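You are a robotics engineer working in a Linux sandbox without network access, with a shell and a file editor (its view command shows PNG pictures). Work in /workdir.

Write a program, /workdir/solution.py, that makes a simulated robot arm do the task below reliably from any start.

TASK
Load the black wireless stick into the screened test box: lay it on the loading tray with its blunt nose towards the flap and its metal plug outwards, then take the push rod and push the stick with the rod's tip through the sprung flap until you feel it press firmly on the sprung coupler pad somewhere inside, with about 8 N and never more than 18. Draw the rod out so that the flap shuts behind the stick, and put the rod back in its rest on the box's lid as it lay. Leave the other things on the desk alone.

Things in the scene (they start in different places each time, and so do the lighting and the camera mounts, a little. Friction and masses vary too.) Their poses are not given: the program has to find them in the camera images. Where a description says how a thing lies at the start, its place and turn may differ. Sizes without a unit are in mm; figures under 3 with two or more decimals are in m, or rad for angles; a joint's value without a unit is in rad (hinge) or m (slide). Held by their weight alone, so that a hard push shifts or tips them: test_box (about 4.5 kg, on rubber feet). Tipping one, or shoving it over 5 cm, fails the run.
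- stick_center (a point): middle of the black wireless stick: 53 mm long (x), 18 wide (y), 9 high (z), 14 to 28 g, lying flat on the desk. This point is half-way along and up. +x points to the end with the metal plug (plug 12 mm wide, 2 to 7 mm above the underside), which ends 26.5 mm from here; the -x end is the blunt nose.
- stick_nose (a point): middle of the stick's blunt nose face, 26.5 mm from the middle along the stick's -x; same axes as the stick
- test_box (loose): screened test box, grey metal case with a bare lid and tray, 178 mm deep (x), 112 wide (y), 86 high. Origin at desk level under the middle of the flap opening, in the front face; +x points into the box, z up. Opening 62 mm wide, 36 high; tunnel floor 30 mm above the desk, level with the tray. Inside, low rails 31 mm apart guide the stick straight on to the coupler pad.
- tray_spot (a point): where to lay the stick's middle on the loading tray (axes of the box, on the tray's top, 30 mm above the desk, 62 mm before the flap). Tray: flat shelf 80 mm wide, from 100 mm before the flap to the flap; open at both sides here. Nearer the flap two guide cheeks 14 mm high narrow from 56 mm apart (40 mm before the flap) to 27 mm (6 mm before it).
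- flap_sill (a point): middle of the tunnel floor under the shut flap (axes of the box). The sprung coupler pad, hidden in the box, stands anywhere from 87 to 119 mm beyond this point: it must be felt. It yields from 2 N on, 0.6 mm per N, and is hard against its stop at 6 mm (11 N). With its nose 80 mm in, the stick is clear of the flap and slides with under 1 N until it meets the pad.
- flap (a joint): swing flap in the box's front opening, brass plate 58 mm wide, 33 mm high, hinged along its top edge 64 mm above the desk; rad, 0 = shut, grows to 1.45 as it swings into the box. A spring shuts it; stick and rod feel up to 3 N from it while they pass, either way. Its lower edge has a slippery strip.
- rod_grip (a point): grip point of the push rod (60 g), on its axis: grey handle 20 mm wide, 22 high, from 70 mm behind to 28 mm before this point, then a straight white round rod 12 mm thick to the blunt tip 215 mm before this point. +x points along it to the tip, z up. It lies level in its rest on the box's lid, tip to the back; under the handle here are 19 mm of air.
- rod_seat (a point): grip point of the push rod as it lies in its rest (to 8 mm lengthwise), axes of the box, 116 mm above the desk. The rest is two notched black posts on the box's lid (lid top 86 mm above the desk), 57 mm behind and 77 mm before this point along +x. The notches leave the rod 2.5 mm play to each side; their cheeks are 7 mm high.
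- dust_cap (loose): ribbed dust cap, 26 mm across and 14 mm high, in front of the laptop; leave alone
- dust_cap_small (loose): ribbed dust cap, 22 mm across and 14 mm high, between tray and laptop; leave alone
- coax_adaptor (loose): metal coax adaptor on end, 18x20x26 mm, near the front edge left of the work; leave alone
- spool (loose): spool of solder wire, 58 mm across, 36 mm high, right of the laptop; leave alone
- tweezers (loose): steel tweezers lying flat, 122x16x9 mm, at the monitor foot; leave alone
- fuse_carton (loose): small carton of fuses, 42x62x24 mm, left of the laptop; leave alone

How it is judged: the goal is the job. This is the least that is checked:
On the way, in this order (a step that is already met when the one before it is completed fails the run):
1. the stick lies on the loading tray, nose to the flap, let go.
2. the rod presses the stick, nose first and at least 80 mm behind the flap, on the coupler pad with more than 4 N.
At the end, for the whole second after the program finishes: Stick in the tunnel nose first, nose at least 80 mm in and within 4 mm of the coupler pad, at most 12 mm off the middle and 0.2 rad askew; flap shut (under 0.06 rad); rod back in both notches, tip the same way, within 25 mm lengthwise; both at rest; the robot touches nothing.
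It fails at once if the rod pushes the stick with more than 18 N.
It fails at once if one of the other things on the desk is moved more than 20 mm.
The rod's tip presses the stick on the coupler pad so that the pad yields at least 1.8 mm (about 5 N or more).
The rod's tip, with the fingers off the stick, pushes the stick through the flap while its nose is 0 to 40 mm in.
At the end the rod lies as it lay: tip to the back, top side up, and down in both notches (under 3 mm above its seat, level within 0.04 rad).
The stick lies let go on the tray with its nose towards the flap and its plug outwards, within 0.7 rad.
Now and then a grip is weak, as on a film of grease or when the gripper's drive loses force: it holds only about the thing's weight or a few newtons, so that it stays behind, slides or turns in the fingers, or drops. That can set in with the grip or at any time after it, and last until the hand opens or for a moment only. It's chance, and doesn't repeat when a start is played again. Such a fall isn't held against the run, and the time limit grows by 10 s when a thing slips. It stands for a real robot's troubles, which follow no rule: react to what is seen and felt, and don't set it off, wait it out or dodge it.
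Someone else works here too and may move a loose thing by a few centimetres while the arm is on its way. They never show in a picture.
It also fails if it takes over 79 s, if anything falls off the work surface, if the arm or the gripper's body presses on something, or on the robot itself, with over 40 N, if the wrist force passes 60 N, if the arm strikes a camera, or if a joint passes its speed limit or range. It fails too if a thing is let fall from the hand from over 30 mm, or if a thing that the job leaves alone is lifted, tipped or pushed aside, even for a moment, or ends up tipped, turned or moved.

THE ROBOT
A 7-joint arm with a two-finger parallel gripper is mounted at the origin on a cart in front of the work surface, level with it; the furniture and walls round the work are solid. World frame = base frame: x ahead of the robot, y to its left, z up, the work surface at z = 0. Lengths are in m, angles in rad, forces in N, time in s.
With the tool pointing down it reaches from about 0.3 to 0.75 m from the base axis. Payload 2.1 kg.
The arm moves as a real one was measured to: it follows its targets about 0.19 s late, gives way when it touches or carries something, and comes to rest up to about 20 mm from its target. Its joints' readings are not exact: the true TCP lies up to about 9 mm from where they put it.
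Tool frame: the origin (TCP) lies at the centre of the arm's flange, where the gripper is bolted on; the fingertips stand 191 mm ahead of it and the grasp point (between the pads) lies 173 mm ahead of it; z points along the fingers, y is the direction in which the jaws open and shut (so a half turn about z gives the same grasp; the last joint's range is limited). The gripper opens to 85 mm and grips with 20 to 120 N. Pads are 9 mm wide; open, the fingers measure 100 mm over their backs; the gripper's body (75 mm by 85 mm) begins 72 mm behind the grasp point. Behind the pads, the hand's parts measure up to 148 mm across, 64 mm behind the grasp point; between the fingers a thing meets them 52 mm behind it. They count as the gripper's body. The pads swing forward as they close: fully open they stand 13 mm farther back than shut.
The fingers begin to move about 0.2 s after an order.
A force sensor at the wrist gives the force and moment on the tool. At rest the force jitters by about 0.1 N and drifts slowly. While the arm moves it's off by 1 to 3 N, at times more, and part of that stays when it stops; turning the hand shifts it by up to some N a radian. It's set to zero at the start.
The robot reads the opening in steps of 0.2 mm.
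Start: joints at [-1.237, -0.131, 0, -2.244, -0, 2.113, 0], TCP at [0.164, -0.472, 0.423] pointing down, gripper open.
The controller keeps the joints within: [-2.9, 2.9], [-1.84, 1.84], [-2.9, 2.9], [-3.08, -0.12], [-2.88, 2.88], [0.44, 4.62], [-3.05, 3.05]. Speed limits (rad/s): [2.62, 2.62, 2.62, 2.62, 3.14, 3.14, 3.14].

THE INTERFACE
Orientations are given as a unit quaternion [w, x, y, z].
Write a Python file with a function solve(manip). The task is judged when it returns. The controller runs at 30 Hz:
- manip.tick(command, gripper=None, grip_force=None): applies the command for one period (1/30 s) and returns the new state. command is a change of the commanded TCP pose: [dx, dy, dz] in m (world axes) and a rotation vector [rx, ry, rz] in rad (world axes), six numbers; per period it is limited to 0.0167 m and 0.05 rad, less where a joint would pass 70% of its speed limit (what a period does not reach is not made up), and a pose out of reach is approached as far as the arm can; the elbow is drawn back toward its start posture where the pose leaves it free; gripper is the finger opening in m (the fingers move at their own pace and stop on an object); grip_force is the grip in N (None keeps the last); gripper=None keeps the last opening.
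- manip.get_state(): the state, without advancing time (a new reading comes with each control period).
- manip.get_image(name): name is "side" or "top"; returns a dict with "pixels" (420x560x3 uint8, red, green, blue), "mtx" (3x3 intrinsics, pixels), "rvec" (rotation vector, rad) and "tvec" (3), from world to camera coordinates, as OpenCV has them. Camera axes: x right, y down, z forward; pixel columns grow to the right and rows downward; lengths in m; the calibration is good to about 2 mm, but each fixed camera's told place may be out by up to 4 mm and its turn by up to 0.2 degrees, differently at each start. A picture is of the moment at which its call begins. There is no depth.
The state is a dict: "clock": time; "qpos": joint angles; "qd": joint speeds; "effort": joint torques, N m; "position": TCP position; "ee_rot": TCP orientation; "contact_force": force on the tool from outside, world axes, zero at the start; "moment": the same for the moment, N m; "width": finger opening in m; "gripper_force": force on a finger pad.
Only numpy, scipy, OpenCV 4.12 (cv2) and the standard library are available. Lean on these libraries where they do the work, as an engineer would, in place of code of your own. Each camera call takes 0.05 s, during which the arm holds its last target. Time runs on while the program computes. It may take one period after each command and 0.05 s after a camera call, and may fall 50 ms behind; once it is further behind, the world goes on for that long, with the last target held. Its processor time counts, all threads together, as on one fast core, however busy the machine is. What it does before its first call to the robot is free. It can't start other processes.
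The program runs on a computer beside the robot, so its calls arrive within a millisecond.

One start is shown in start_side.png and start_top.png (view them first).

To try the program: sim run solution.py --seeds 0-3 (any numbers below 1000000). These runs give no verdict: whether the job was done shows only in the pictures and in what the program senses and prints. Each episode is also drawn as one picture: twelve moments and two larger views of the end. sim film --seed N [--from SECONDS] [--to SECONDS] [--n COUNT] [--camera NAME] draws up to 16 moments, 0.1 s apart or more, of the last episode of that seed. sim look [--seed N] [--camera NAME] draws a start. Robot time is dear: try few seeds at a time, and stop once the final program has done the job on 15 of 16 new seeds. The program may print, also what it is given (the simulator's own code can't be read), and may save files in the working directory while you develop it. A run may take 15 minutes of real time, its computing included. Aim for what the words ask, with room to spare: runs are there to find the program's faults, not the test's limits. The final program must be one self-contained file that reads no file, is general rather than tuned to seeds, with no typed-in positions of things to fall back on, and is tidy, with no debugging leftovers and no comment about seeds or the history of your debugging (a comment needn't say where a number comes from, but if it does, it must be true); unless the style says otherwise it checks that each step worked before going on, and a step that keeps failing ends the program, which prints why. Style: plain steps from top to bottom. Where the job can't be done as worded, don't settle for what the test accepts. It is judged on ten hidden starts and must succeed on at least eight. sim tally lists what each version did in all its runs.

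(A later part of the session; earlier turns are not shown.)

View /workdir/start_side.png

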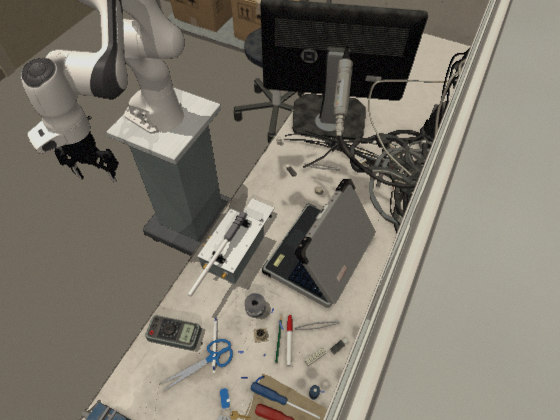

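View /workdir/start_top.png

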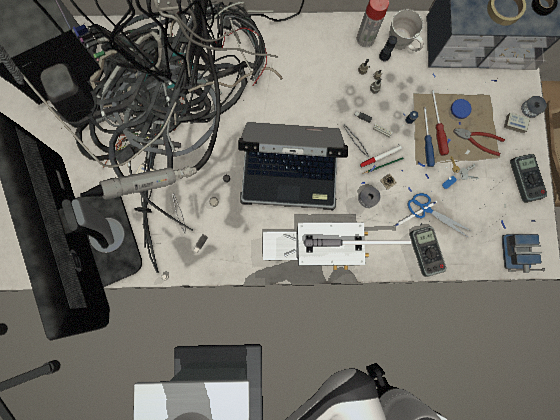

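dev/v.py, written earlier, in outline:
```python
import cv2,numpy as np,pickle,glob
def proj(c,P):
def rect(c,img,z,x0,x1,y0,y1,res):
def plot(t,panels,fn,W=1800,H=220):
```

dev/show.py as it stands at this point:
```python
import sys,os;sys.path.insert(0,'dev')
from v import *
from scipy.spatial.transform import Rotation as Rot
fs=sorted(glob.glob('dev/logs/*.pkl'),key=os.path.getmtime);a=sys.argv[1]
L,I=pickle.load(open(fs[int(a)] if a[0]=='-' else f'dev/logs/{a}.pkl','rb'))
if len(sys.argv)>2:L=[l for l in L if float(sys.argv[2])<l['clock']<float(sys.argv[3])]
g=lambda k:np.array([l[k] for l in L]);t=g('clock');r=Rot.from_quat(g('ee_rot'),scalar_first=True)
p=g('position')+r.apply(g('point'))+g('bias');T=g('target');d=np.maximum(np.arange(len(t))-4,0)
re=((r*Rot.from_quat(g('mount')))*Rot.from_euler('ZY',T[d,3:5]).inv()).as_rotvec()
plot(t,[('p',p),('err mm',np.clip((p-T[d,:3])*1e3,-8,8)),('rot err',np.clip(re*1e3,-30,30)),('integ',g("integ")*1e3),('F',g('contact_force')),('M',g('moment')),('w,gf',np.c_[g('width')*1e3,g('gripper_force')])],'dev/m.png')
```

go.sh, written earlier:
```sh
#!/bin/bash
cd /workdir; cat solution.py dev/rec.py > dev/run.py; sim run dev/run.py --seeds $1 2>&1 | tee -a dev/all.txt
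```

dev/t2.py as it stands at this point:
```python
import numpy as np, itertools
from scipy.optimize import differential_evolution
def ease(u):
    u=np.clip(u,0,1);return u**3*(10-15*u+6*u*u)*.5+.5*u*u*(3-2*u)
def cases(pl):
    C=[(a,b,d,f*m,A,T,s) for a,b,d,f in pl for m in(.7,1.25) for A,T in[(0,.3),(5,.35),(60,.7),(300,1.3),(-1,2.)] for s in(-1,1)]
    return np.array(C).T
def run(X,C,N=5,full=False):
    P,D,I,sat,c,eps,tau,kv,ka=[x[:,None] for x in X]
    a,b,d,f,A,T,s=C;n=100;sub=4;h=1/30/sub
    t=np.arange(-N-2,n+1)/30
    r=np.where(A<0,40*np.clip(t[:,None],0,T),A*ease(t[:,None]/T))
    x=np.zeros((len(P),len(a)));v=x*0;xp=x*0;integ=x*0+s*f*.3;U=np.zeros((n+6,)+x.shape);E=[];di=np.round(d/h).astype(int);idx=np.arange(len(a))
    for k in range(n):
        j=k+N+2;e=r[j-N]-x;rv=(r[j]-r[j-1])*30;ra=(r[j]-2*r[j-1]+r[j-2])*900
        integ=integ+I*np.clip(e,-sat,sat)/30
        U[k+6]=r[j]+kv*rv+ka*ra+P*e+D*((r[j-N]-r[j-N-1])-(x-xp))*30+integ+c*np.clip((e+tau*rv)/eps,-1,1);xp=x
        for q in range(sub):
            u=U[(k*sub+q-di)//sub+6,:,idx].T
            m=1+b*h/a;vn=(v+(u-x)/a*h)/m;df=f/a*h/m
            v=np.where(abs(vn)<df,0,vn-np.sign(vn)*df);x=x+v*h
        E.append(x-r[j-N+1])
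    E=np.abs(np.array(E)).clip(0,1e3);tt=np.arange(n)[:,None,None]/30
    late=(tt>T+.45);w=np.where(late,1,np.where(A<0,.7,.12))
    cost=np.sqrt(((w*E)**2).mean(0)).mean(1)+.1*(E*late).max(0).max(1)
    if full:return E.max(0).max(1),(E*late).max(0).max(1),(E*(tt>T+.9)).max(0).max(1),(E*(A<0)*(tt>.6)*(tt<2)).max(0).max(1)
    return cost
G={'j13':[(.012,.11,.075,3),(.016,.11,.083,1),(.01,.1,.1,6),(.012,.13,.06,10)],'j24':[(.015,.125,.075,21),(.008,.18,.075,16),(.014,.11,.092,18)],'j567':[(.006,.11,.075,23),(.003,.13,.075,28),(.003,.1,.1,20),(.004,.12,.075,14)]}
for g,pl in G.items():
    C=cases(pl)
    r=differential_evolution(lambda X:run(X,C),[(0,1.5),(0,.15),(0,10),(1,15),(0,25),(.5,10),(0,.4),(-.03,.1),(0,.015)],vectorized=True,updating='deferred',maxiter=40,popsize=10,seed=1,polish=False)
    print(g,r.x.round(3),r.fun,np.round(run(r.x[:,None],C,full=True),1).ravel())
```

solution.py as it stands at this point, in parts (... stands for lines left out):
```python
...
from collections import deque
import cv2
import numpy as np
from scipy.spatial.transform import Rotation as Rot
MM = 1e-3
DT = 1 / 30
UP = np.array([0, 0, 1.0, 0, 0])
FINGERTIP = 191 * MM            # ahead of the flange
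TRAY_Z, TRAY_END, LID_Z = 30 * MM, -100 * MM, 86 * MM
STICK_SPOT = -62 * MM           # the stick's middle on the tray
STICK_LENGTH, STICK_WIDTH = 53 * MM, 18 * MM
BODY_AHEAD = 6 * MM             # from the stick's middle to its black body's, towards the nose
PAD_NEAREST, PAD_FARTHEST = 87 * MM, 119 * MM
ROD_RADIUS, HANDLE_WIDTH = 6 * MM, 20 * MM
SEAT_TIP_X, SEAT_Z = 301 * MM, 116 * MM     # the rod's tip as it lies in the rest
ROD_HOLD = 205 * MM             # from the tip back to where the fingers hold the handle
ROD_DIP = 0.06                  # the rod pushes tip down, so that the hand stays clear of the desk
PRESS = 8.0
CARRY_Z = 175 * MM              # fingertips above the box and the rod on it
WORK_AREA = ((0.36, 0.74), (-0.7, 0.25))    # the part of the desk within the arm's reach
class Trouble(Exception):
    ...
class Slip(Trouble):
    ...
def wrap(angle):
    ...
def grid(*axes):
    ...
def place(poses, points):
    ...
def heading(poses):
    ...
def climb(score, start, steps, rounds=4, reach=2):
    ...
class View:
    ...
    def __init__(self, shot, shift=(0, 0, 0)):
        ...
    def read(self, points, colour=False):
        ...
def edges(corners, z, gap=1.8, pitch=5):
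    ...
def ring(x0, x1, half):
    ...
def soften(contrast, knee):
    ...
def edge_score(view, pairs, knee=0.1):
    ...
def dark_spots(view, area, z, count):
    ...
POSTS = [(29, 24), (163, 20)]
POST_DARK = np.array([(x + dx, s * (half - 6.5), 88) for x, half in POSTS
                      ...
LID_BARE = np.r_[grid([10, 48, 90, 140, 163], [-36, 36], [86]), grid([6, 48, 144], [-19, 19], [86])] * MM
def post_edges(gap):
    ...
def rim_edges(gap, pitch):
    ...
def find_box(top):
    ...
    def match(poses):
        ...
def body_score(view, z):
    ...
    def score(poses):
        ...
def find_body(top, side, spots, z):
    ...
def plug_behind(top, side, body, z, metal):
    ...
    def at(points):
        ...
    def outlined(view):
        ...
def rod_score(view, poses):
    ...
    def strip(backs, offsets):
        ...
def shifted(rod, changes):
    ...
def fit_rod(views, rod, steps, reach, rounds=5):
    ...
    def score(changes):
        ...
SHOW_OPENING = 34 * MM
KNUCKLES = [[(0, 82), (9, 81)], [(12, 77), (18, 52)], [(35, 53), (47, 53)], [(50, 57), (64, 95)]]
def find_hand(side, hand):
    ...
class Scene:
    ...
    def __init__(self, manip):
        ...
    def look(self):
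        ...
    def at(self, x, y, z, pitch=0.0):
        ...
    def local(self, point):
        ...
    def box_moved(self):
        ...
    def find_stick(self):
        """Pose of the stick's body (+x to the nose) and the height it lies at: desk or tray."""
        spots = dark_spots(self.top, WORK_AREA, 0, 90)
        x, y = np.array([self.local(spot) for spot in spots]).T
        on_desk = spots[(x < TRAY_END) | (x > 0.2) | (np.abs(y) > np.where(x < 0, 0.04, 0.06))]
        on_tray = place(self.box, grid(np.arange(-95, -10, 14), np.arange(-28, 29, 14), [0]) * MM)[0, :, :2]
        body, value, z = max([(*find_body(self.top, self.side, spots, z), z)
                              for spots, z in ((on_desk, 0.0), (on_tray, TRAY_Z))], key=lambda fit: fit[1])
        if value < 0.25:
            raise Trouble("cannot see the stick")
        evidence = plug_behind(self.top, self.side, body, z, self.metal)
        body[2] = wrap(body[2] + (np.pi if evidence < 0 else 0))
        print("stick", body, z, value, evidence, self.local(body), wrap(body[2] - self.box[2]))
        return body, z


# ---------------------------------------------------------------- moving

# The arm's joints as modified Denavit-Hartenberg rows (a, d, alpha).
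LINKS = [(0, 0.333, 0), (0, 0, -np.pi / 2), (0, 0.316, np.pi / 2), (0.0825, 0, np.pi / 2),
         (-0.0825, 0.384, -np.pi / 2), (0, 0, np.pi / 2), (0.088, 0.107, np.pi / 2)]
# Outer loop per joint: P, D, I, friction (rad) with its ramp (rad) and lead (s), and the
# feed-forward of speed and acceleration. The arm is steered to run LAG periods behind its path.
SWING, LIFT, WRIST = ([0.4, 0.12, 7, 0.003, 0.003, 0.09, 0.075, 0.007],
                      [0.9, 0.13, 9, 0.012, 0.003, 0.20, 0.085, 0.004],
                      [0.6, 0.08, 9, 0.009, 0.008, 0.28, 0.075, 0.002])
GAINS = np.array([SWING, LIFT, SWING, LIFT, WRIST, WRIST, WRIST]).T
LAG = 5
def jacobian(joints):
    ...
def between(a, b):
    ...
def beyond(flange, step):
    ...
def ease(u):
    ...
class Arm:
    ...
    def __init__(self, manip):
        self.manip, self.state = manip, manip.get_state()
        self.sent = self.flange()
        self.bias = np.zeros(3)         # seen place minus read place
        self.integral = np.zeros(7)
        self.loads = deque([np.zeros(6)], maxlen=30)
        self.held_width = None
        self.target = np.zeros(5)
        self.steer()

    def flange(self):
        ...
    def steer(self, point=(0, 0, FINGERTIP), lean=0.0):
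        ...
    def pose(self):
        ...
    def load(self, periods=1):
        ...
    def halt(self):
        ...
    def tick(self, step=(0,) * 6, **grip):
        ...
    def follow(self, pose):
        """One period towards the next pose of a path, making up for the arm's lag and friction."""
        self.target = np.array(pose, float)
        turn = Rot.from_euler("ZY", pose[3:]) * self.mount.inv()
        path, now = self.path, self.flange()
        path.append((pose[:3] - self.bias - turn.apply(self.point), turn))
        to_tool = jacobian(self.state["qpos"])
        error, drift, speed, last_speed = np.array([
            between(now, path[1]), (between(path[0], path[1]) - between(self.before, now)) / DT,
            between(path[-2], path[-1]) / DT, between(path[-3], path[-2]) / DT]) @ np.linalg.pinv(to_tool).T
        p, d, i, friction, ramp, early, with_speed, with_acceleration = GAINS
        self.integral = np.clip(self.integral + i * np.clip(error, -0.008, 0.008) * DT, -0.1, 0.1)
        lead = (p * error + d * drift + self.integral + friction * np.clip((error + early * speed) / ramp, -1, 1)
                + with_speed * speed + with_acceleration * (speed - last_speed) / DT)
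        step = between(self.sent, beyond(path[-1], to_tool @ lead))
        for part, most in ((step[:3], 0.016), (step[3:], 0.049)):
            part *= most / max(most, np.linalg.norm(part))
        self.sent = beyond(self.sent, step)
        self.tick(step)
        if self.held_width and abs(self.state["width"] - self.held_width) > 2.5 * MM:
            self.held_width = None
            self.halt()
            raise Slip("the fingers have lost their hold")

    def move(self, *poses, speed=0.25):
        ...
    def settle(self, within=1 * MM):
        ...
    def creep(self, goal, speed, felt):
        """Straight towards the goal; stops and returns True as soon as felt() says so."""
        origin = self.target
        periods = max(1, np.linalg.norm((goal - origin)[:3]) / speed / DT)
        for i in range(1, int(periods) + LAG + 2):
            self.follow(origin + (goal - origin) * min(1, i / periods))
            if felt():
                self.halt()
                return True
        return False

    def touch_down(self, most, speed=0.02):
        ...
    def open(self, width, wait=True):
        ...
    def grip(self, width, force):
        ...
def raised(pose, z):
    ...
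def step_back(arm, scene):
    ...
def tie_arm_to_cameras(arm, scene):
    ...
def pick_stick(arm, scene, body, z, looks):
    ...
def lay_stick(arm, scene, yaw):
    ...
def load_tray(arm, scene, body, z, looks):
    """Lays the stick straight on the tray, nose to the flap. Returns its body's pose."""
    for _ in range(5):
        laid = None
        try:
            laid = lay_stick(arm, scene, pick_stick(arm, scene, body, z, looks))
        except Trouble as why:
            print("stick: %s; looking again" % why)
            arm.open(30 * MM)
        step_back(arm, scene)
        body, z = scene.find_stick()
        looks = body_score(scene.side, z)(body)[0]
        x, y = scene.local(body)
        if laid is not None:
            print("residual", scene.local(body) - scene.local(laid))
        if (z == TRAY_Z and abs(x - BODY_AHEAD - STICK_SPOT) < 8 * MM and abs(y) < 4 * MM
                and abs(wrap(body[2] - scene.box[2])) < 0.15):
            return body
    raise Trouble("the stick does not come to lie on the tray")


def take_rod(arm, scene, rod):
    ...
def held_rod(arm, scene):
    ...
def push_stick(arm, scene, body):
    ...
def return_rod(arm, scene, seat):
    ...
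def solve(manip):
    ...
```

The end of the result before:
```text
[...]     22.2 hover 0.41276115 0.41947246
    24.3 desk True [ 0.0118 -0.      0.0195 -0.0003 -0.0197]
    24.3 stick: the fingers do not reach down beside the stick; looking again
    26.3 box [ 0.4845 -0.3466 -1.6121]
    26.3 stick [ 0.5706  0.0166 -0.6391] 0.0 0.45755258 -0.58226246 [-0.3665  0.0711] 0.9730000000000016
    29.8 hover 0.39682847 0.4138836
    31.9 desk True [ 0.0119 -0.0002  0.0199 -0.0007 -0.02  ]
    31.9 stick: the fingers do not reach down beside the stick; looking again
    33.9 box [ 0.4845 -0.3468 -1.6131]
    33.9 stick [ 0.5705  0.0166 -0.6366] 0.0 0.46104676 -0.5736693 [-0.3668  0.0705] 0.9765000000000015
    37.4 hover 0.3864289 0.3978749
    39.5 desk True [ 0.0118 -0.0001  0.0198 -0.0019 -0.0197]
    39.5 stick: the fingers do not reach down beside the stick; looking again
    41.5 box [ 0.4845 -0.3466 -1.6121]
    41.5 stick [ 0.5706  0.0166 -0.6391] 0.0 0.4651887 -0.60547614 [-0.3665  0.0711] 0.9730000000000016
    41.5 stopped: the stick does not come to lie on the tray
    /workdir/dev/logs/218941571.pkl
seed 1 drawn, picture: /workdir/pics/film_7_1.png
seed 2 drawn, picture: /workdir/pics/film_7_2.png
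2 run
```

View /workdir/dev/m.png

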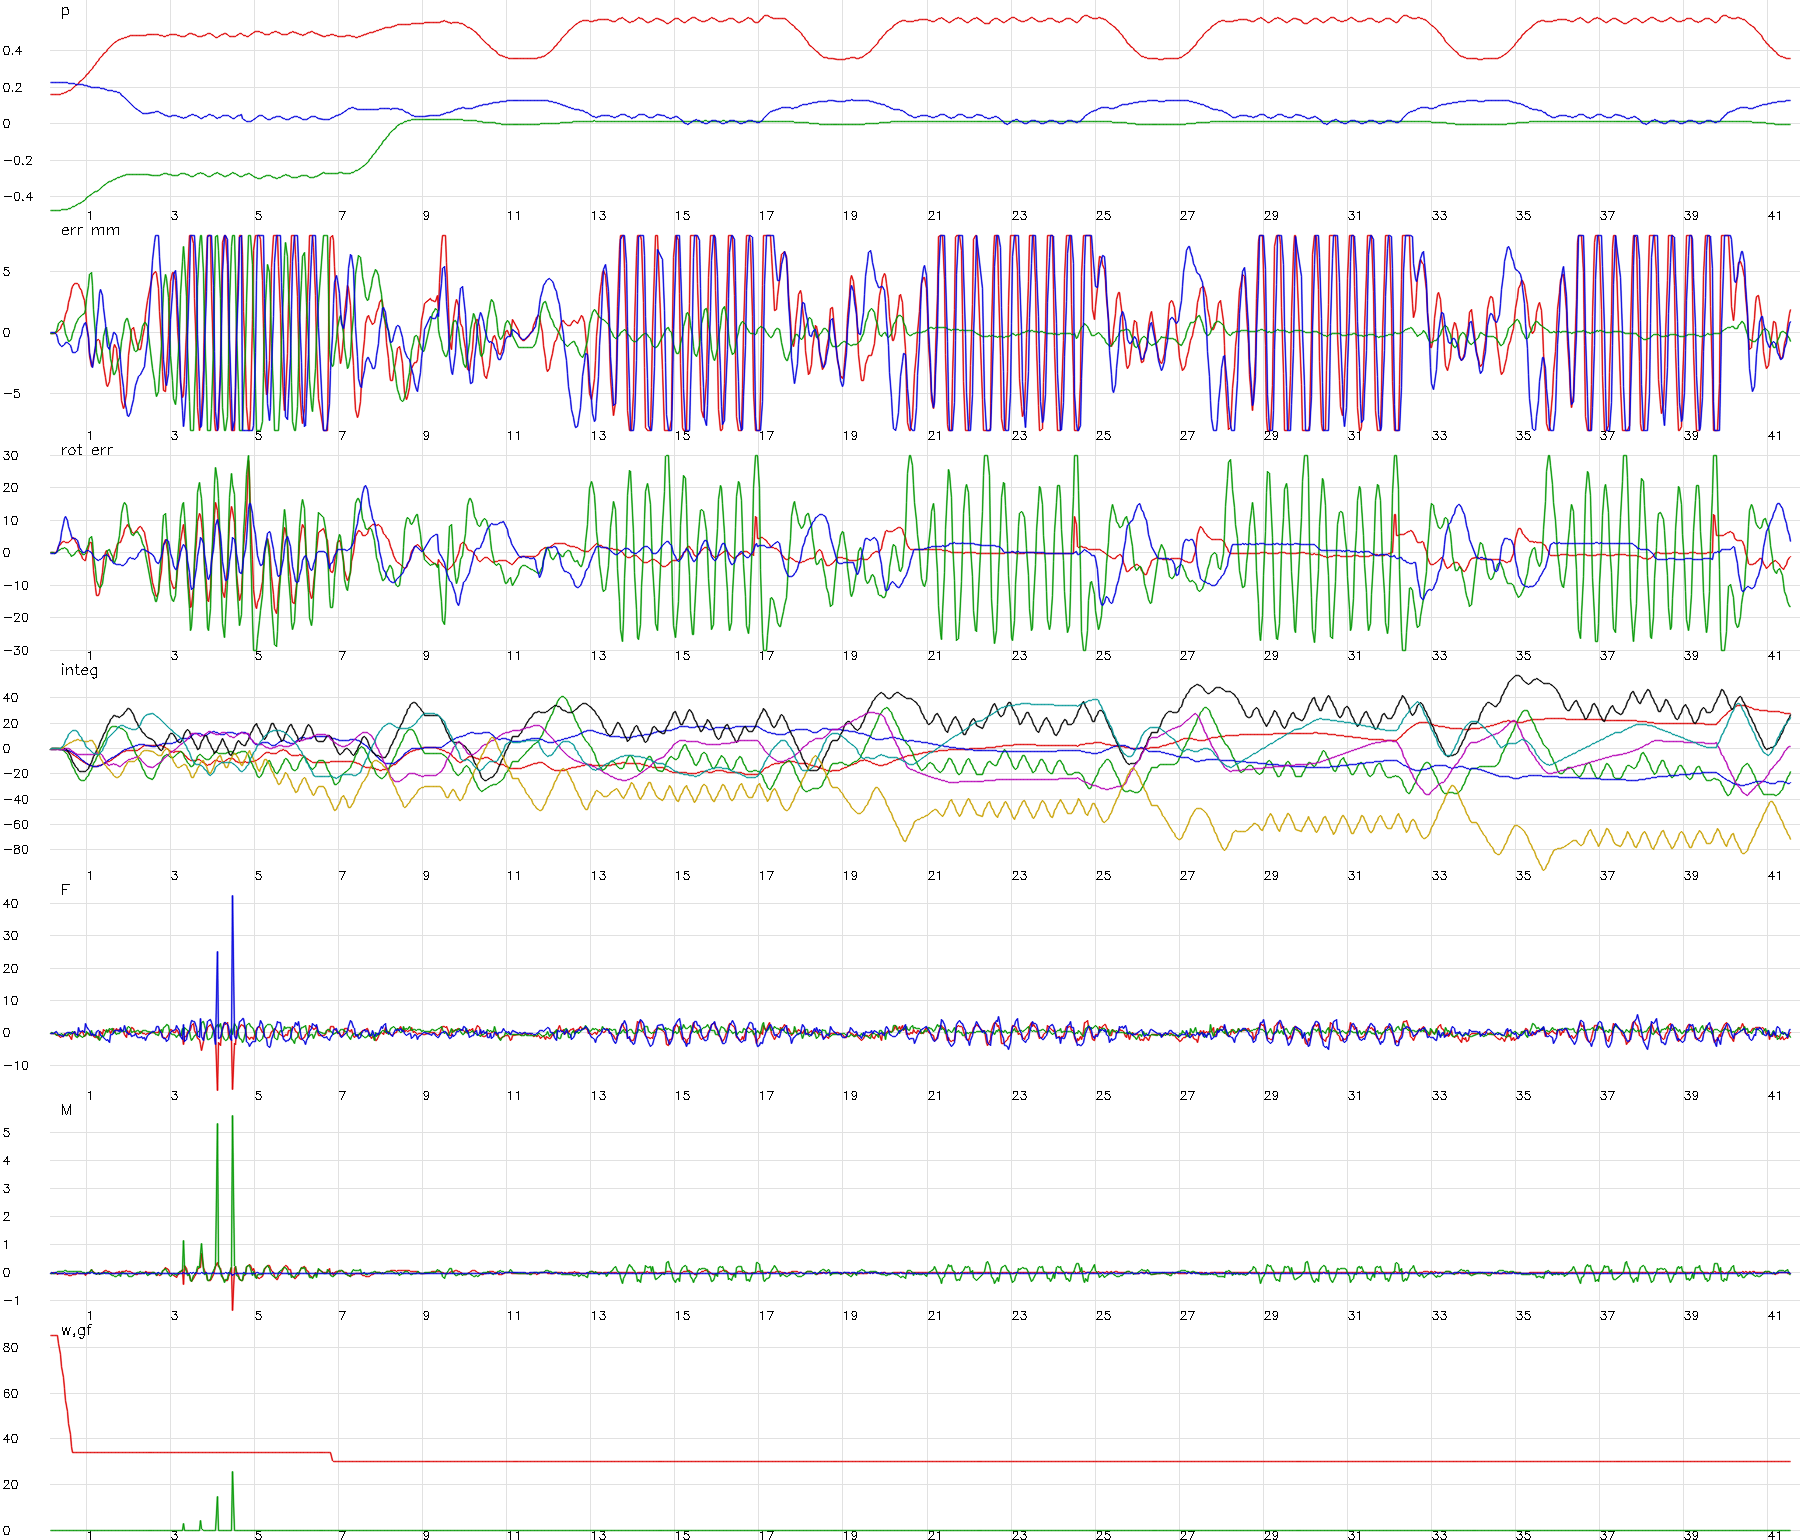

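```bash
cd /workdir; cat > dev/id2.py <<'E'
import sys,os;sys.path.insert(0,'dev')
from v import *
from scipy.spatial.transform import Rotation as Rot
from scipy.ndimage import gaussian_filter1d as gf
np.set_printoptions(precision=4,suppress=True,linewidth=200)
q0=np.array([-1.237,-0.131,0,-2.244,0,2.113,0])
def prep(L):
    T=fk(q0)[0];p=T[:3,3].copy();R=Rot.from_matrix(T[:3,:3]);U=[]
    for l in L:
        p=p+l['cmd'][:3];R=Rot.from_rotvec(l['cmd'][3:])*R;q=l['qpos'].copy()
        for it in range(2):
            T,J=fk(q);q=q+np.linalg.pinv(J)@np.r_[p-T[:3,3],(R*Rot.from_matrix(T[:3,:3]).inv()).as_rotvec()]
        U.append(q)
    g=lambda k:np.array([l[k] for l in L])
    return g('clock'),np.array(U),g('qpos'),g('qd'),g('moment'),g('effort'),g('cmd')
S=[prep(pickle.load(open(f,'rb'))[0]) for f in sorted(glob.glob('dev/logs/*.pkl'))[:4]]
pickle.dump(S,open('dev/S.pkl','wb'))
t,U,q,qd,M,ef,cmd=S[3];m=(t>12)&(t<18)
plot(t[m],[('j%d'%(j+1),np.c_[U[m,j],q[m,j]]) for j in(1,3,5)]+[('qd',np.c_[qd[m][:,[1]],np.gradient(q[:,1],t)[m]]),('eff',ef[m][:,[1,3,5]]-ef[m][:,[1,3,5]].mean(0)),('cmd',cmd[m])],'dev/m.png')
for j in(1,3,5):
  for d in np.arange(0,.15,.02):
    A=[];Y=[]
    for t,U,q,qd,M,ef,cmd in S[2:]:
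        qdd=np.gradient(qd,t,axis=0);e=np.interp(t-d,t,U[:,j])-q[:,j];ok=(gf((abs(M).max(1)>.6)*1.,3)<.01)&(abs(qd[:,j])>.02)
        X=np.c_[qdd[:,[1,3,5]],qd[:,[1,3,5]],np.tanh(qd[:,[1,3,5]]/.02)];X=X-gf(X,30,axis=0);e=e-gf(e,30);A.append(X[ok]);Y.append(e[ok])
    A=np.vstack(A);Y=np.concatenate(Y);x=np.linalg.lstsq(A,Y,rcond=None)[0];print(j+1,round(d,2),x,(A@x-Y).std().round(4))
E
python3 dev/id2.py
```

View /workdir/dev/m.png

```text
2 0.0 [ 0.0333 -0.0069  0.0004  0.1138  0.1041  0.0312  0.016   0.0079  0.0034] 0.0146
2 0.02 [ 0.0291 -0.0053  0.0001  0.128   0.0776  0.0217  0.015   0.0081  0.0029] 0.0108
2 0.04 [ 0.0249 -0.0038 -0.0001  0.1388  0.0542  0.0121  0.0142  0.0081  0.0024] 0.0076
2 0.06 [ 0.0205 -0.0025 -0.0003  0.1429  0.0366  0.0023  0.014   0.0077  0.0023] 0.0049
2 0.08 [ 0.0161 -0.0015 -0.0003  0.14    0.0265 -0.004   0.0133  0.0069  0.0024] 0.0041
2 0.1 [ 0.0116 -0.0006 -0.0001  0.1336  0.02   -0.0087  0.0122  0.006   0.0025] 0.0054
2 0.12 [ 0.0077 -0.0002  0.0002  0.1215  0.0174 -0.0065  0.0102  0.0061  0.0021] 0.0064
2 0.14 [ 0.0043 -0.0002  0.0005  0.1077  0.0156 -0.0034  0.0083  0.0063  0.0018] 0.0075
4 0.0 [ 0.0091  0.017   0.0049  0.0693  0.1464 -0.0043  0.0105  0.0049 -0.0102] 0.0171
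4 0.02 [ 0.0072  0.0155  0.0036  0.055   0.147  -0.0006  0.0099  0.0072 -0.0091] 0.0124
4 0.04 [ 0.0055  0.0137  0.0023  0.0408  0.1471  0.0012  0.0096  0.0093 -0.0079] 0.0085
4 0.06 [ 0.0041  0.0111  0.0011  0.0265  0.1461 -0.0007  0.0099  0.0108 -0.0064] 0.0053
4 0.08 [ 0.0033  0.0077  0.0004  0.011   0.1472  0.0012  0.01    0.0107 -0.0047] 0.0049
4 0.1 [ 0.0027  0.0039 -0.     -0.0052  0.1494  0.005   0.0099  0.0099 -0.0028] 0.0074
4 0.12 [ 0.0025  0.0002 -0.     -0.0092  0.1386  0.0117  0.0087  0.0088 -0.0027] 0.008
4 0.14 [ 0.0024 -0.003   0.0001 -0.0089  0.1222  0.0172  0.0073  0.0078 -0.0029] 0.0089
6 0.0 [ 0.0081 -0.009   0.0041  0.0571 -0.0691  0.0421  0.0039 -0.0032  0.0201] 0.015
6 0.02 [ 0.0072 -0.008   0.0043  0.0359 -0.048   0.0707  0.0033 -0.0042  0.0198] 0.0111
6 0.04 [ 0.0064 -0.0069  0.0039  0.0198 -0.0327  0.0931  0.0026 -0.0048  0.0196] 0.0083
6 0.06 [ 0.0059 -0.0057  0.0027  0.0141 -0.0291  0.1028  0.0015 -0.0046  0.0195] 0.0055
6 0.08 [ 0.0051 -0.0041  0.0008  0.0143 -0.0286  0.0977  0.0013 -0.0053  0.0183] 0.005
6 0.1 [ 0.0042 -0.0025 -0.0014  0.0176 -0.0296  0.0852  0.0014 -0.0066  0.0166] 0.0068
6 0.12 [ 0.0027 -0.0009 -0.0027  0.0267 -0.0376  0.0556  0.0012 -0.005   0.0143] 0.0074
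6 0.14 [ 0.0012  0.0004 -0.0036  0.033  -0.0434  0.026   0.0011 -0.0033  0.0124] 0.0093
```

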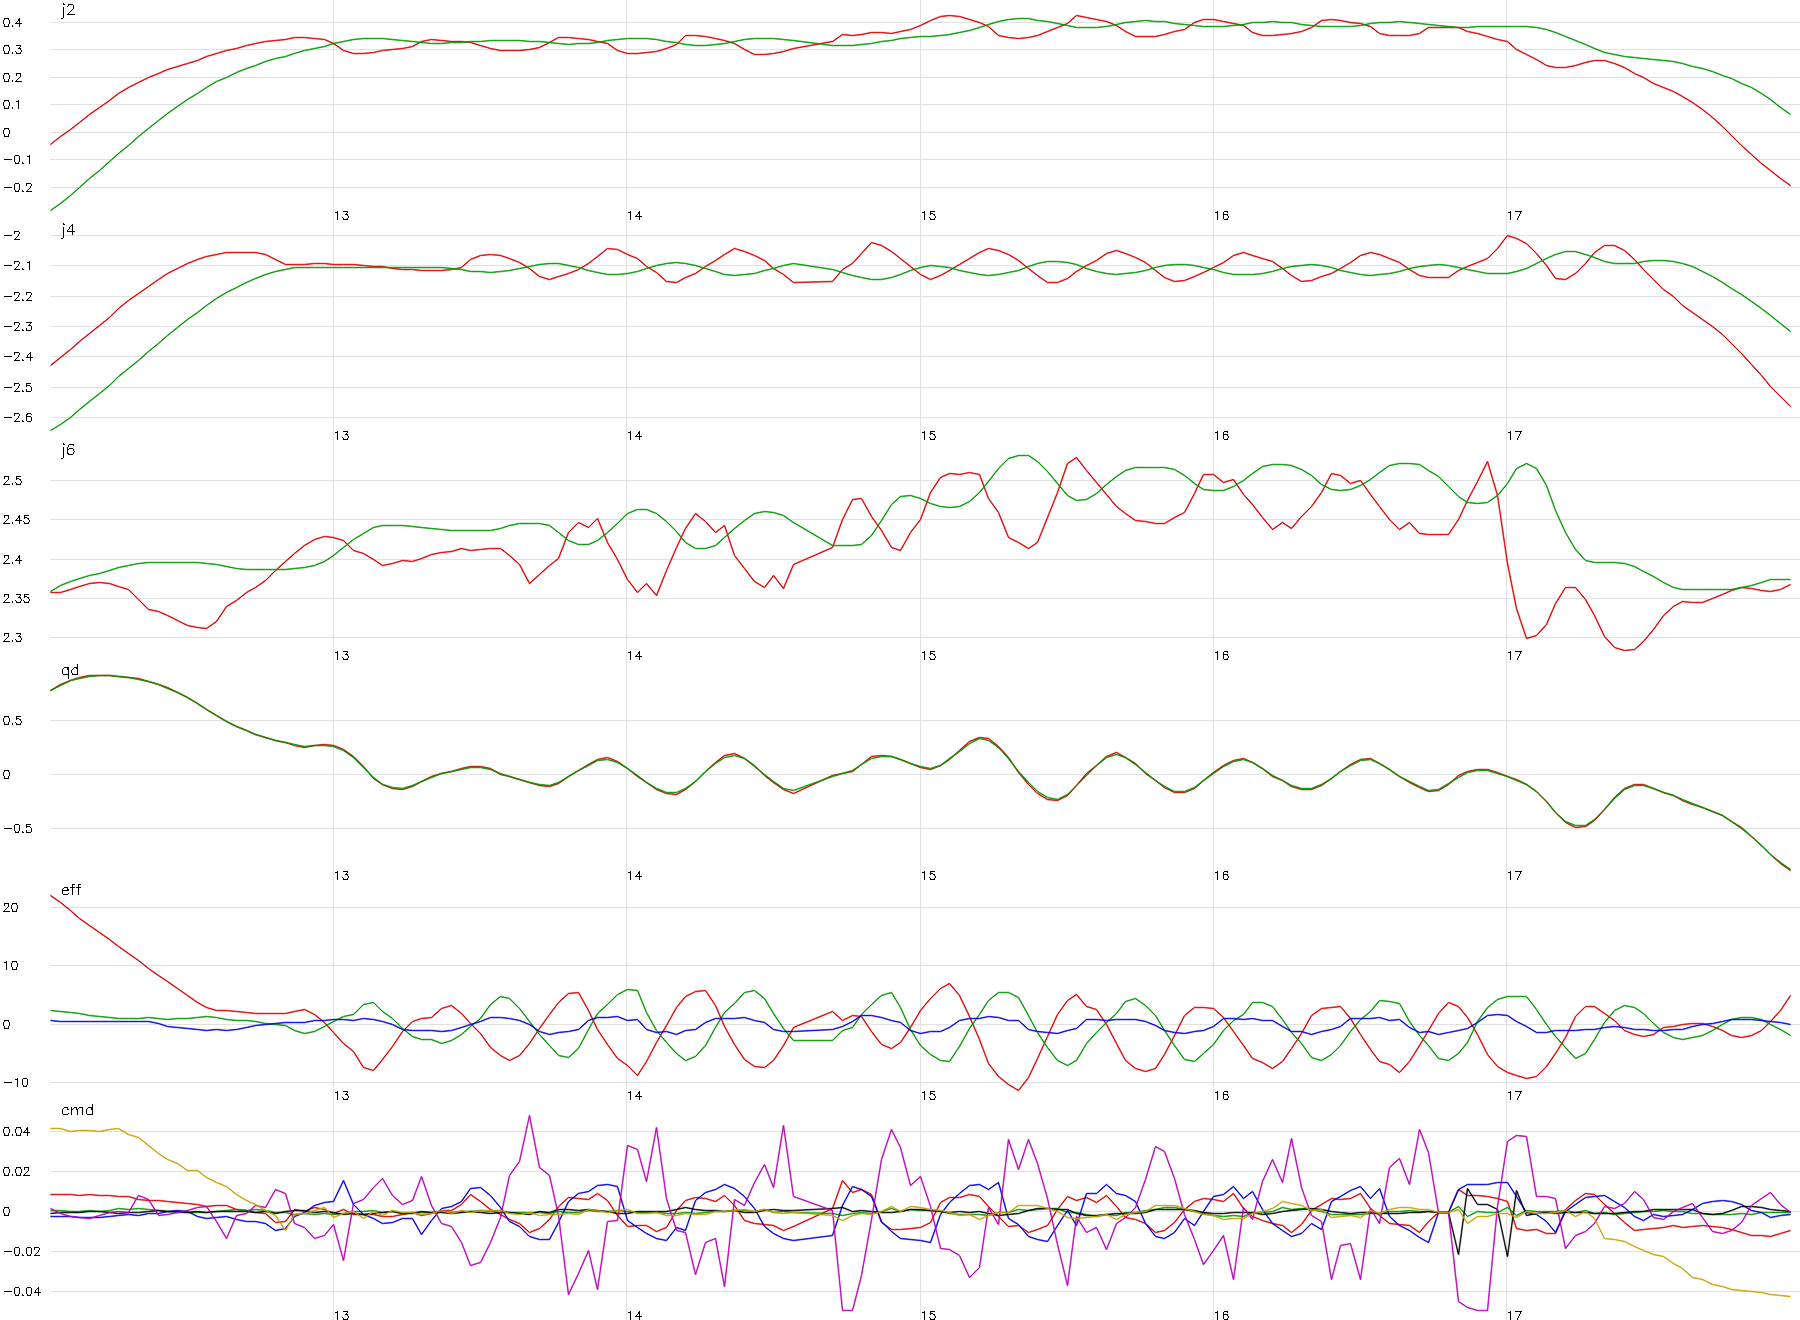

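```bash
cd /workdir; cat > dev/t3.py <<'E'
import sys;sys.path.insert(0,'dev')
src=open('dev/t2.py').read().split("G={")[0].replace("for m in(.7,1.25)","for m in(.55,1,1.4)").replace("E.append(x-r[j-N+1])","E.append(x-r[j-N+1])\n        if k==3:x=x+np.where(A==0,15*s,0)").replace("[(0,.3),(5,.35)","[(0,.8),(5,.35)")
exec(src)
G={'j13':[(.012,.11,.092,3),(.016,.11,.1,1),(.01,.1,.11,6),(.012,.13,.075,10)],'j24':[(.018,.14,.092,15),(.009,.147,.092,12),(.02,.115,.1,10),(.012,.1,.11,10)],'j567':[(.003,.1,.092,20),(.003,.13,.092,28),(.005,.09,.11,18),(.004,.12,.083,14)]}
for g,pl in G.items():
    C=cases(pl)
    if g=='j24':print('old',np.round(run(np.array([0.9, 0.13, 9,8, 12, 3, 0.20, 0.085, 0.004])[:,None],C,full=True),1).ravel())
    for cm in(0.01,25):
      r=differential_evolution(lambda X:run(X,C),[(0,1.5),(0,.15),(0,10),(2,15),(0,cm),(1,10),(0,.4),(-.03,.1),(0,.015)],vectorized=True,updating='deferred',maxiter=60,popsize=10,seed=1,polish=False)
      print(g,r.x.round(3).tolist(),round(r.fun,2),np.round(run(r.x[:,None],C,full=True),1).ravel())
E
time python3 dev/t3.py
```

```text
j13 [0.7, 0.123, 7.949, 8.051, 0.006, 4.393, 0.115, 0.094, 0.009] 0.79 [15.   2.5  1.6  2.8]
j13 [0.243, 0.132, 7.683, 9.75, 3.179, 3.757, 0.108, 0.076, 0.009] 0.61 [15.   2.3  2.   2.7]
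old [107.  107.  107.    5.4]
j24 [0.8, 0.136, 4.987, 7.247, 0.006, 6.822, 0.012, 0.1, 0.009] 1.3 [16.9  5.   4.6 10.5]
j24 [0.565, 0.129, 6.33, 5.215, 4.858, 7.643, 0.278, 0.099, 0.013] 1.11 [15.   5.   2.4  8.7]
j567 [0.875, 0.06, 6.291, 10.512, 0.008, 2.283, 0.118, 0.098, 0.001] 1.27 [23.7  5.   5.  18.6]
j567 [0.599, 0.085, 8.598, 9.734, 9.644, 8.945, 0.288, 0.062, 0.003] 1.11 [21.4  5.   5.  13.5]

real	0m22.484s
user	0m21.171s
sys	0m1.819s
```

```bash
cd /workdir; cat > dev/t4.py <<'E'
import numpy as np
from scipy.optimize import differential_evolution
def ease(u):
    u=np.clip(u,0,1);return u**3*(10-15*u+6*u*u)*.5+.5*u*u*(3-2*u)
def cases(pl):
    return np.array([(a,b,d,f*m,A,T,s) for a,b,d,f in pl for m in(.65,1,1.35) for A,T in[(0,.8),(5,.35),(60,.7),(300,1.3),(-1,2.)] for s in(-1,1)]).T
def run(X,C,N=5,full=False):
    P,D,I,sat,c,eps,cf,kv,ka=[x[:,None] for x in X]
    a,b,d,f,A,T,s=C;n=100;sub=4;h=1/30/sub
    t=np.arange(-N-2,n+1)/30
    r=np.where(A<0,40*np.clip(t[:,None],0,T),A*ease(t[:,None]/T))
    x=np.zeros((len(P),len(a)));v=x*0;xp=x*0;H=x*0+s;integ=s*f*.9-cf*H;U=np.zeros((n+6,)+x.shape);E=[];di=np.round(d/h).astype(int);idx=np.arange(len(a))
    for k in range(n):
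        j=k+N+2;e=r[j-N]-x;rv=(r[j]-r[j-1])*30;ra=(r[j]-2*r[j-1]+r[j-2])*900
        integ=integ+I*np.clip(e,-sat,sat)/30;H=np.clip(H+(r[j]-r[j-1])/1.0,-1,1)
        U[k+6]=r[j]+kv*rv+ka*ra+P*e+D*((r[j-N]-r[j-N-1])-(x-xp))*30+integ+c*np.clip(e/eps,-1,1)+cf*H;xp=x
        for q in range(sub):
            u=U[(k*sub+q-di)//sub+6,:,idx].T
            m=1+b*h/a;vn=(v+(u-x)/a*h)/m;df=f/a*h/m
            v=np.where(abs(vn)<df,0,vn-np.sign(vn)*df);x=x+v*h
        E.append(x-r[j-N+1])
        if k==3:x=x+np.where(A==0,8*s,0)
    E=np.abs(np.array(E)).clip(0,1e3);tt=np.arange(n)[:,None,None]/30
    late=(tt>T+.45);w=np.where(late,1,np.where(A<0,.7,.12))
    cost=np.sqrt(((w*E)**2).mean(0)).mean(1)+.1*(E*late).max(0).max(1)
    if full:return E.max(0).max(1),(E*late).max(0).max(1),(E*(tt>T+.9)).max(0).max(1),(E*(A<0)*(tt>.4)*(tt<2)).max(0).max(1)
    return cost
G={'j13':[(.012,.11,.092,3),(.016,.11,.1,1),(.01,.1,.11,6),(.012,.13,.075,8)],'j24':[(.018,.14,.092,16),(.009,.147,.092,14),(.02,.115,.1,13),(.012,.1,.11,13)],'j567':[(.003,.1,.092,22),(.003,.13,.092,26),(.005,.09,.11,20),(.004,.12,.083,18)]}
for g,pl in G.items():
    C=cases(pl)
    for cm in(0.01,6):
      r=differential_evolution(lambda X:run(X,C),[(0,1.5),(0,.15),(0,10),(2,15),(0,cm),(1,10),(0,25),(-.03,.12),(0,.015)],vectorized=True,updating='deferred',maxiter=60,popsize=10,seed=1,polish=False)
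      print(g,r.x.round(3).tolist(),round(r.fun,2),np.round(run(r.x[:,None],C,full=True),1).ravel())
E
time python3 dev/t4.py
```

```text
j13 [0.7, 0.096, 5.285, 7.215, 0.009, 3.059, 4.017, 0.092, 0.011] 0.53 [9.8 1.9 1.8 5.6]
j13 [0.35, 0.101, 5.425, 9.219, 3.252, 9.925, 3.984, 0.091, 0.011] 0.53 [9.6 1.8 1.8 5.5]
j24 [0.795, 0.129, 4.745, 12.837, 0.01, 2.741, 10.307, 0.119, 0.014] 1.04 [14.7  5.   4.2 10. ]
j24 [0.728, 0.124, 4.796, 13.883, 0.639, 9.204, 10.159, 0.119, 0.014] 1.04 [14.8  5.   4.2 10.2]
j567 [0.935, 0.06, 6.821, 9.474, 0.006, 9.825, 13.977, 0.094, 0.001] 1.03 [18.3  5.   5.  14.9]
j567 [0.507, 0.065, 6.841, 9.714, 3.9, 7.927, 12.731, 0.098, 0.002] 1.01 [18.8  5.   5.  15.6]

real	0m26.406s
user	0m24.891s
sys	0m2.081s
```

```bash
cd /workdir; python3 - <<'E'
s=open('solution.py').read()
a=s.index("# Outer loop per joint");b=s.index("GAINS =")
s=s[:a]+'''# Outer loop per joint: P, D, I, and the feed-forward of friction (rad), speed and acceleration.
# The arm is steered to run LAG periods behind its path.
SWING = [0.5, 0.08, 4.5, 0.003, 0.09, 0.009]
LIFT = [0.6, 0.10, 5.0, 0.011, 0.11, 0.010]
WRIST = [0.6, 0.04, 6.0, 0.015, 0.09, 0.001]
'''+s[b:]
a=s.index("        p, d, i, friction");b=s.index("        step = between(self.sent")
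s=s[:a]+'''        p, d, i, friction, with_speed, with_acceleration = GAINS
        self.integral = np.clip(self.integral + i * np.clip(error, -0.01, 0.01) * DT, -0.1, 0.1)
        self.sense = np.clip(self.sense + speed * DT / 0.0015, -1, 1)
        lead = (p * error + d * drift + self.integral + friction * self.sense
                + with_speed * speed + with_acceleration * (speed - last_speed) / DT)
'''+s[b:]
s=s.replace("        self.integral = np.zeros(7)\n","        self.integral = np.zeros(7)\n        self.sense = np.zeros(7)        # the way each joint last turned, -1 to 1\n")
s=s.replace('''        for i in range(1, int(periods) + LAG + 2):
            self.follow(origin + (goal - origin) * min(1, i / periods))
''','''        for i in range(int(periods) + LAG + 6):
            self.follow(origin + (goal - origin) * np.clip((i - np.arange(-1, 5)) / periods, 0, 1).mean())
''')
open('solution.py','w').write(s)
E
sed -i 's/for _ in range(5):/for _ in range(2):/' solution.py; dev/go.sh 1; python3 dev/show.py -1
```

View /workdir/dev/m.png

```text
seed 1: ran (23.17 s, 0.13 s of it while the program computed)
  peaks (forces smoothed over 0.04 s; joint_speed as a share of its limit): {'wrist_N': 10.38, 'joint_speed': 0.34}
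  printed:
    0.0 box [ 0.5189 -0.3194 -1.4228] [-0.006   0.0079  0.    ]
    0.0 stick [ 0.4783  0.0521 -0.7916] 0.0 0.5485877 -0.43106735 [-0.3735  0.0145] 0.6312500000000023
    2.5 box check [0. 0. 0.] 0.13213918 [0.1321]
    4.8 hand 0.7208736 [-0.0068  0.0088  0.    ]
    4.8 bias [-0.0068  0.0088 -0.0041]
    7.5 hover 0.51010245 0.22759742
    10.4 desk True [ 0.001   0.     -0.0007 -0.     -0.0035]
    11.9 grip 0.014647 49.71895115028019 [-0.0198 -0.2593 -0.2359 -0.0016  0.0007 -0.0026]
    11.9 stick: the fingers closed to 15 mm; looking again
    13.9 box [ 0.5187 -0.3194 -1.4206]
    13.9 stick [ 0.4758  0.0497 -0.8666] 0.0 0.547891 -0.5202542 [-0.3715  0.0127] 0.5540000000000012
    15.7 hover 0.47714698 0.18275696
    18.1 desk True [ 0.0037  0.0003 -0.0007  0.0004 -0.0032]
    19.8 grip 0.014647 49.73981644181549 [-0.0348  0.0149 -0.3124  0.0045  0.0087 -0.0114]
    19.8 stick: the fingers closed to 15 mm; looking again
    21.7 box [ 0.5187 -0.3194 -1.4206]
    21.7 stick [ 0.4716  0.0472 -0.9391] 0.0 0.5315279 -0.51441664 [-0.3696  0.0083] 0.48150000000000315
    21.7 stopped: the stick does not come to lie on the tray
    /workdir/dev/logs/219101128.pkl
seed 1 drawn, picture: /workdir/pics/film_8_1.png
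1 run
```

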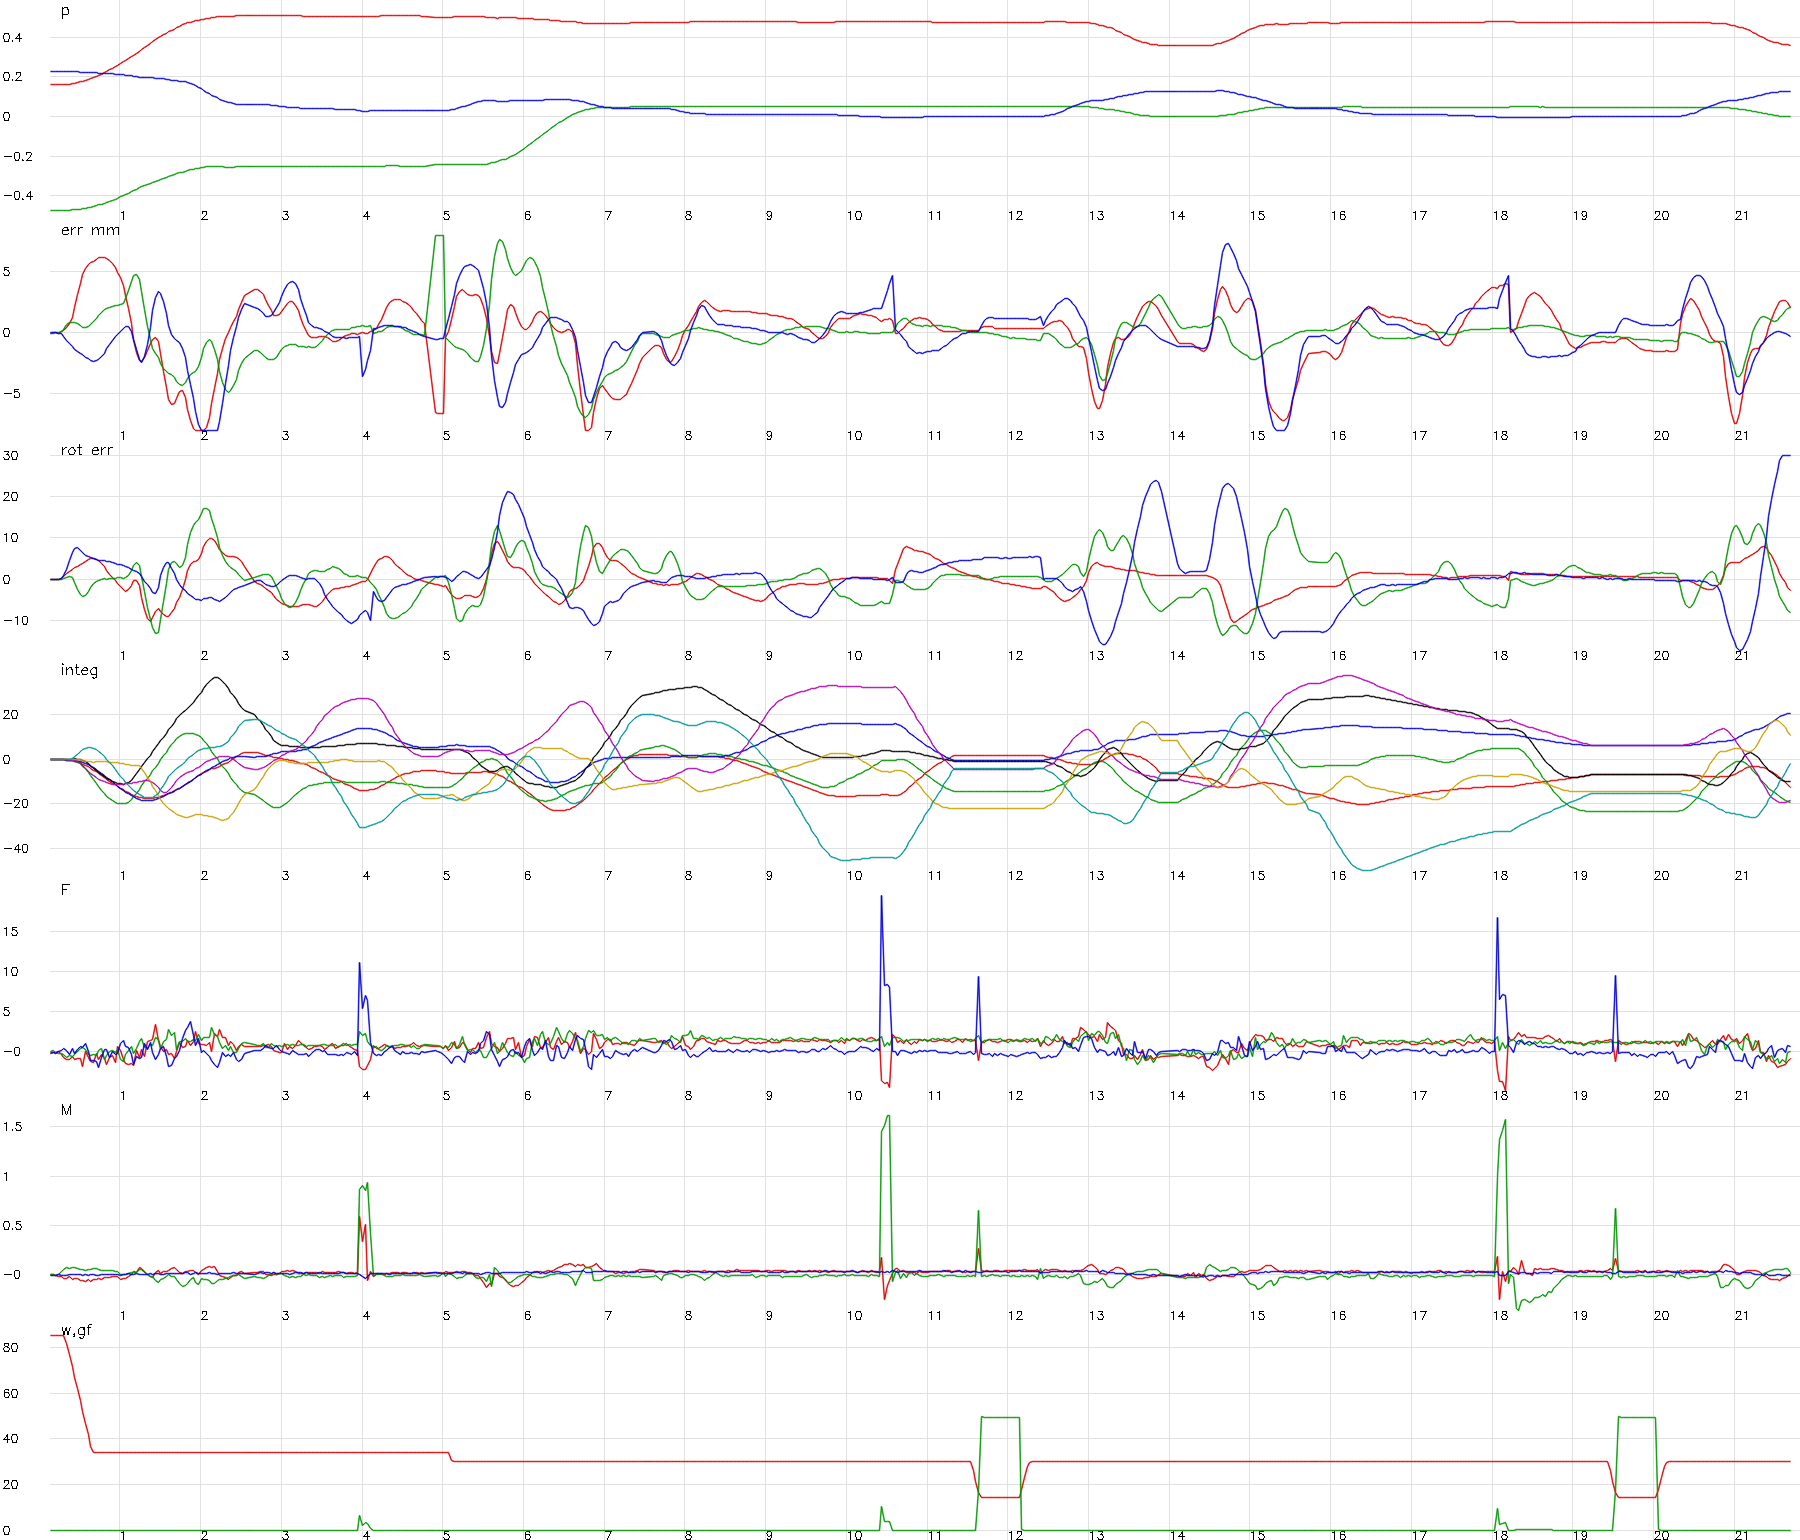

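```bash
cd /workdir; python3 - <<'E'
s=open('dev/t4.py').read().split("G={")[0]
s=s.replace("c*np.clip(e/eps,-1,1)+","").replace("H=np.clip(H+(r[j]-r[j-1])/1.0,-1,1)","H=np.clip(H+(r[j]-r[j-1])/1.5+c*(abs(v)<8)*np.clip(e/eps,-1,1)/30,-1,1)")
exec(s)
G={'j13':[(.012,.11,.092,3),(.016,.11,.1,1),(.01,.1,.11,6),(.012,.13,.075,8)],'j24':[(.018,.14,.092,18),(.009,.147,.092,16),(.02,.115,.1,14),(.012,.1,.11,14)],'j567':[(.003,.1,.092,24),(.003,.13,.092,30),(.005,.09,.11,22),(.004,.12,.083,20)]}
cur={'j13':[.5,.08,4.5,10,0,1,3,.09,.009],'j24':[.6,.1,5,10,0,1,11,.11,.01],'j567':[.6,.04,6,10,0,1,15,.09,.001]}
for g,pl in G.items():
    C=cases(pl);X=np.array(cur[g])[:,None];print('now',run(X,C),np.round(run(X,C,full=True),1).ravel())
    for c,e in((3,2),(6,2),(6,4),(10,4),(10,2)):
        X[4]=c;X[5]=e;print(c,e,run(X,C),np.round(run(X,C,full=True),1).ravel())
    r=differential_evolution(lambda X:run(X,C),[(0,.7),(0,.11),(0,8),(2,15),(0,15),(1,10),(0,25),(-.03,.12),(0,.015)],vectorized=True,updating='deferred',maxiter=60,popsize=10,seed=1,polish=False)
    print(g,r.x.round(3).tolist(),round(r.fun,2),np.round(run(r.x[:,None],C,full=True),1).ravel())
E
```

```text
now [0.8289932] [8.  4.4 1.4 7.8]
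3 2 [0.87724822] [8.  4.4 1.6 7.8]
6 2 [0.9486769] [8.  4.4 2.5 7.8]
6 4 [0.88963469] [8.  4.4 2.6 7.8]
10 4 [0.95386034] [8.  4.4 2.8 7.8]
10 2 [1.04983136] [8.  4.4 4.1 7.8]
j13 [0.681, 0.098, 5.248, 10.887, 0.225, 5.261, 3.865, 0.089, 0.011] 0.55 [9.3 2.1 1.9 5.7]
now [1.50025062] [15.4  6.4  6.4 12.6]
3 2 [1.70421648] [15.4  6.4  5.2 12.6]
6 2 [2.08769033] [15.4  8.9  8.9 12.6]
6 4 [2.0508275] [15.4  8.9  8.9 12.6]
10 4 [2.59355892] [15.4 13.4 13.1 12.6]
10 2 [2.66337683] [15.4 13.6 12.8 12.6]
j24 [0.691, 0.109, 3.961, 10.314, 1.019, 8.665, 10.546, 0.112, 0.015] 1.12 [15.1  5.   5.  12.8]
now [1.50221772] [25.   8.   5.  19.3]
3 2 [1.44776364] [25.   6.2  5.7 19.3]
6 2 [1.9920572] [25.  11.1 11.1 19.3]
6 4 [1.97503552] [25.  11.1 11.1 19.3]
10 4 [2.46647853] [25.  15.6 15.6 19.3]
10 2 [2.48560387] [25.  15.6 15.6 19.3]
j567 [0.698, 0.063, 5.513, 14.197, 13.53, 1.138, 12.405, 0.079, 0.001] 1.07 [26.8  5.   5.  20. ]
```

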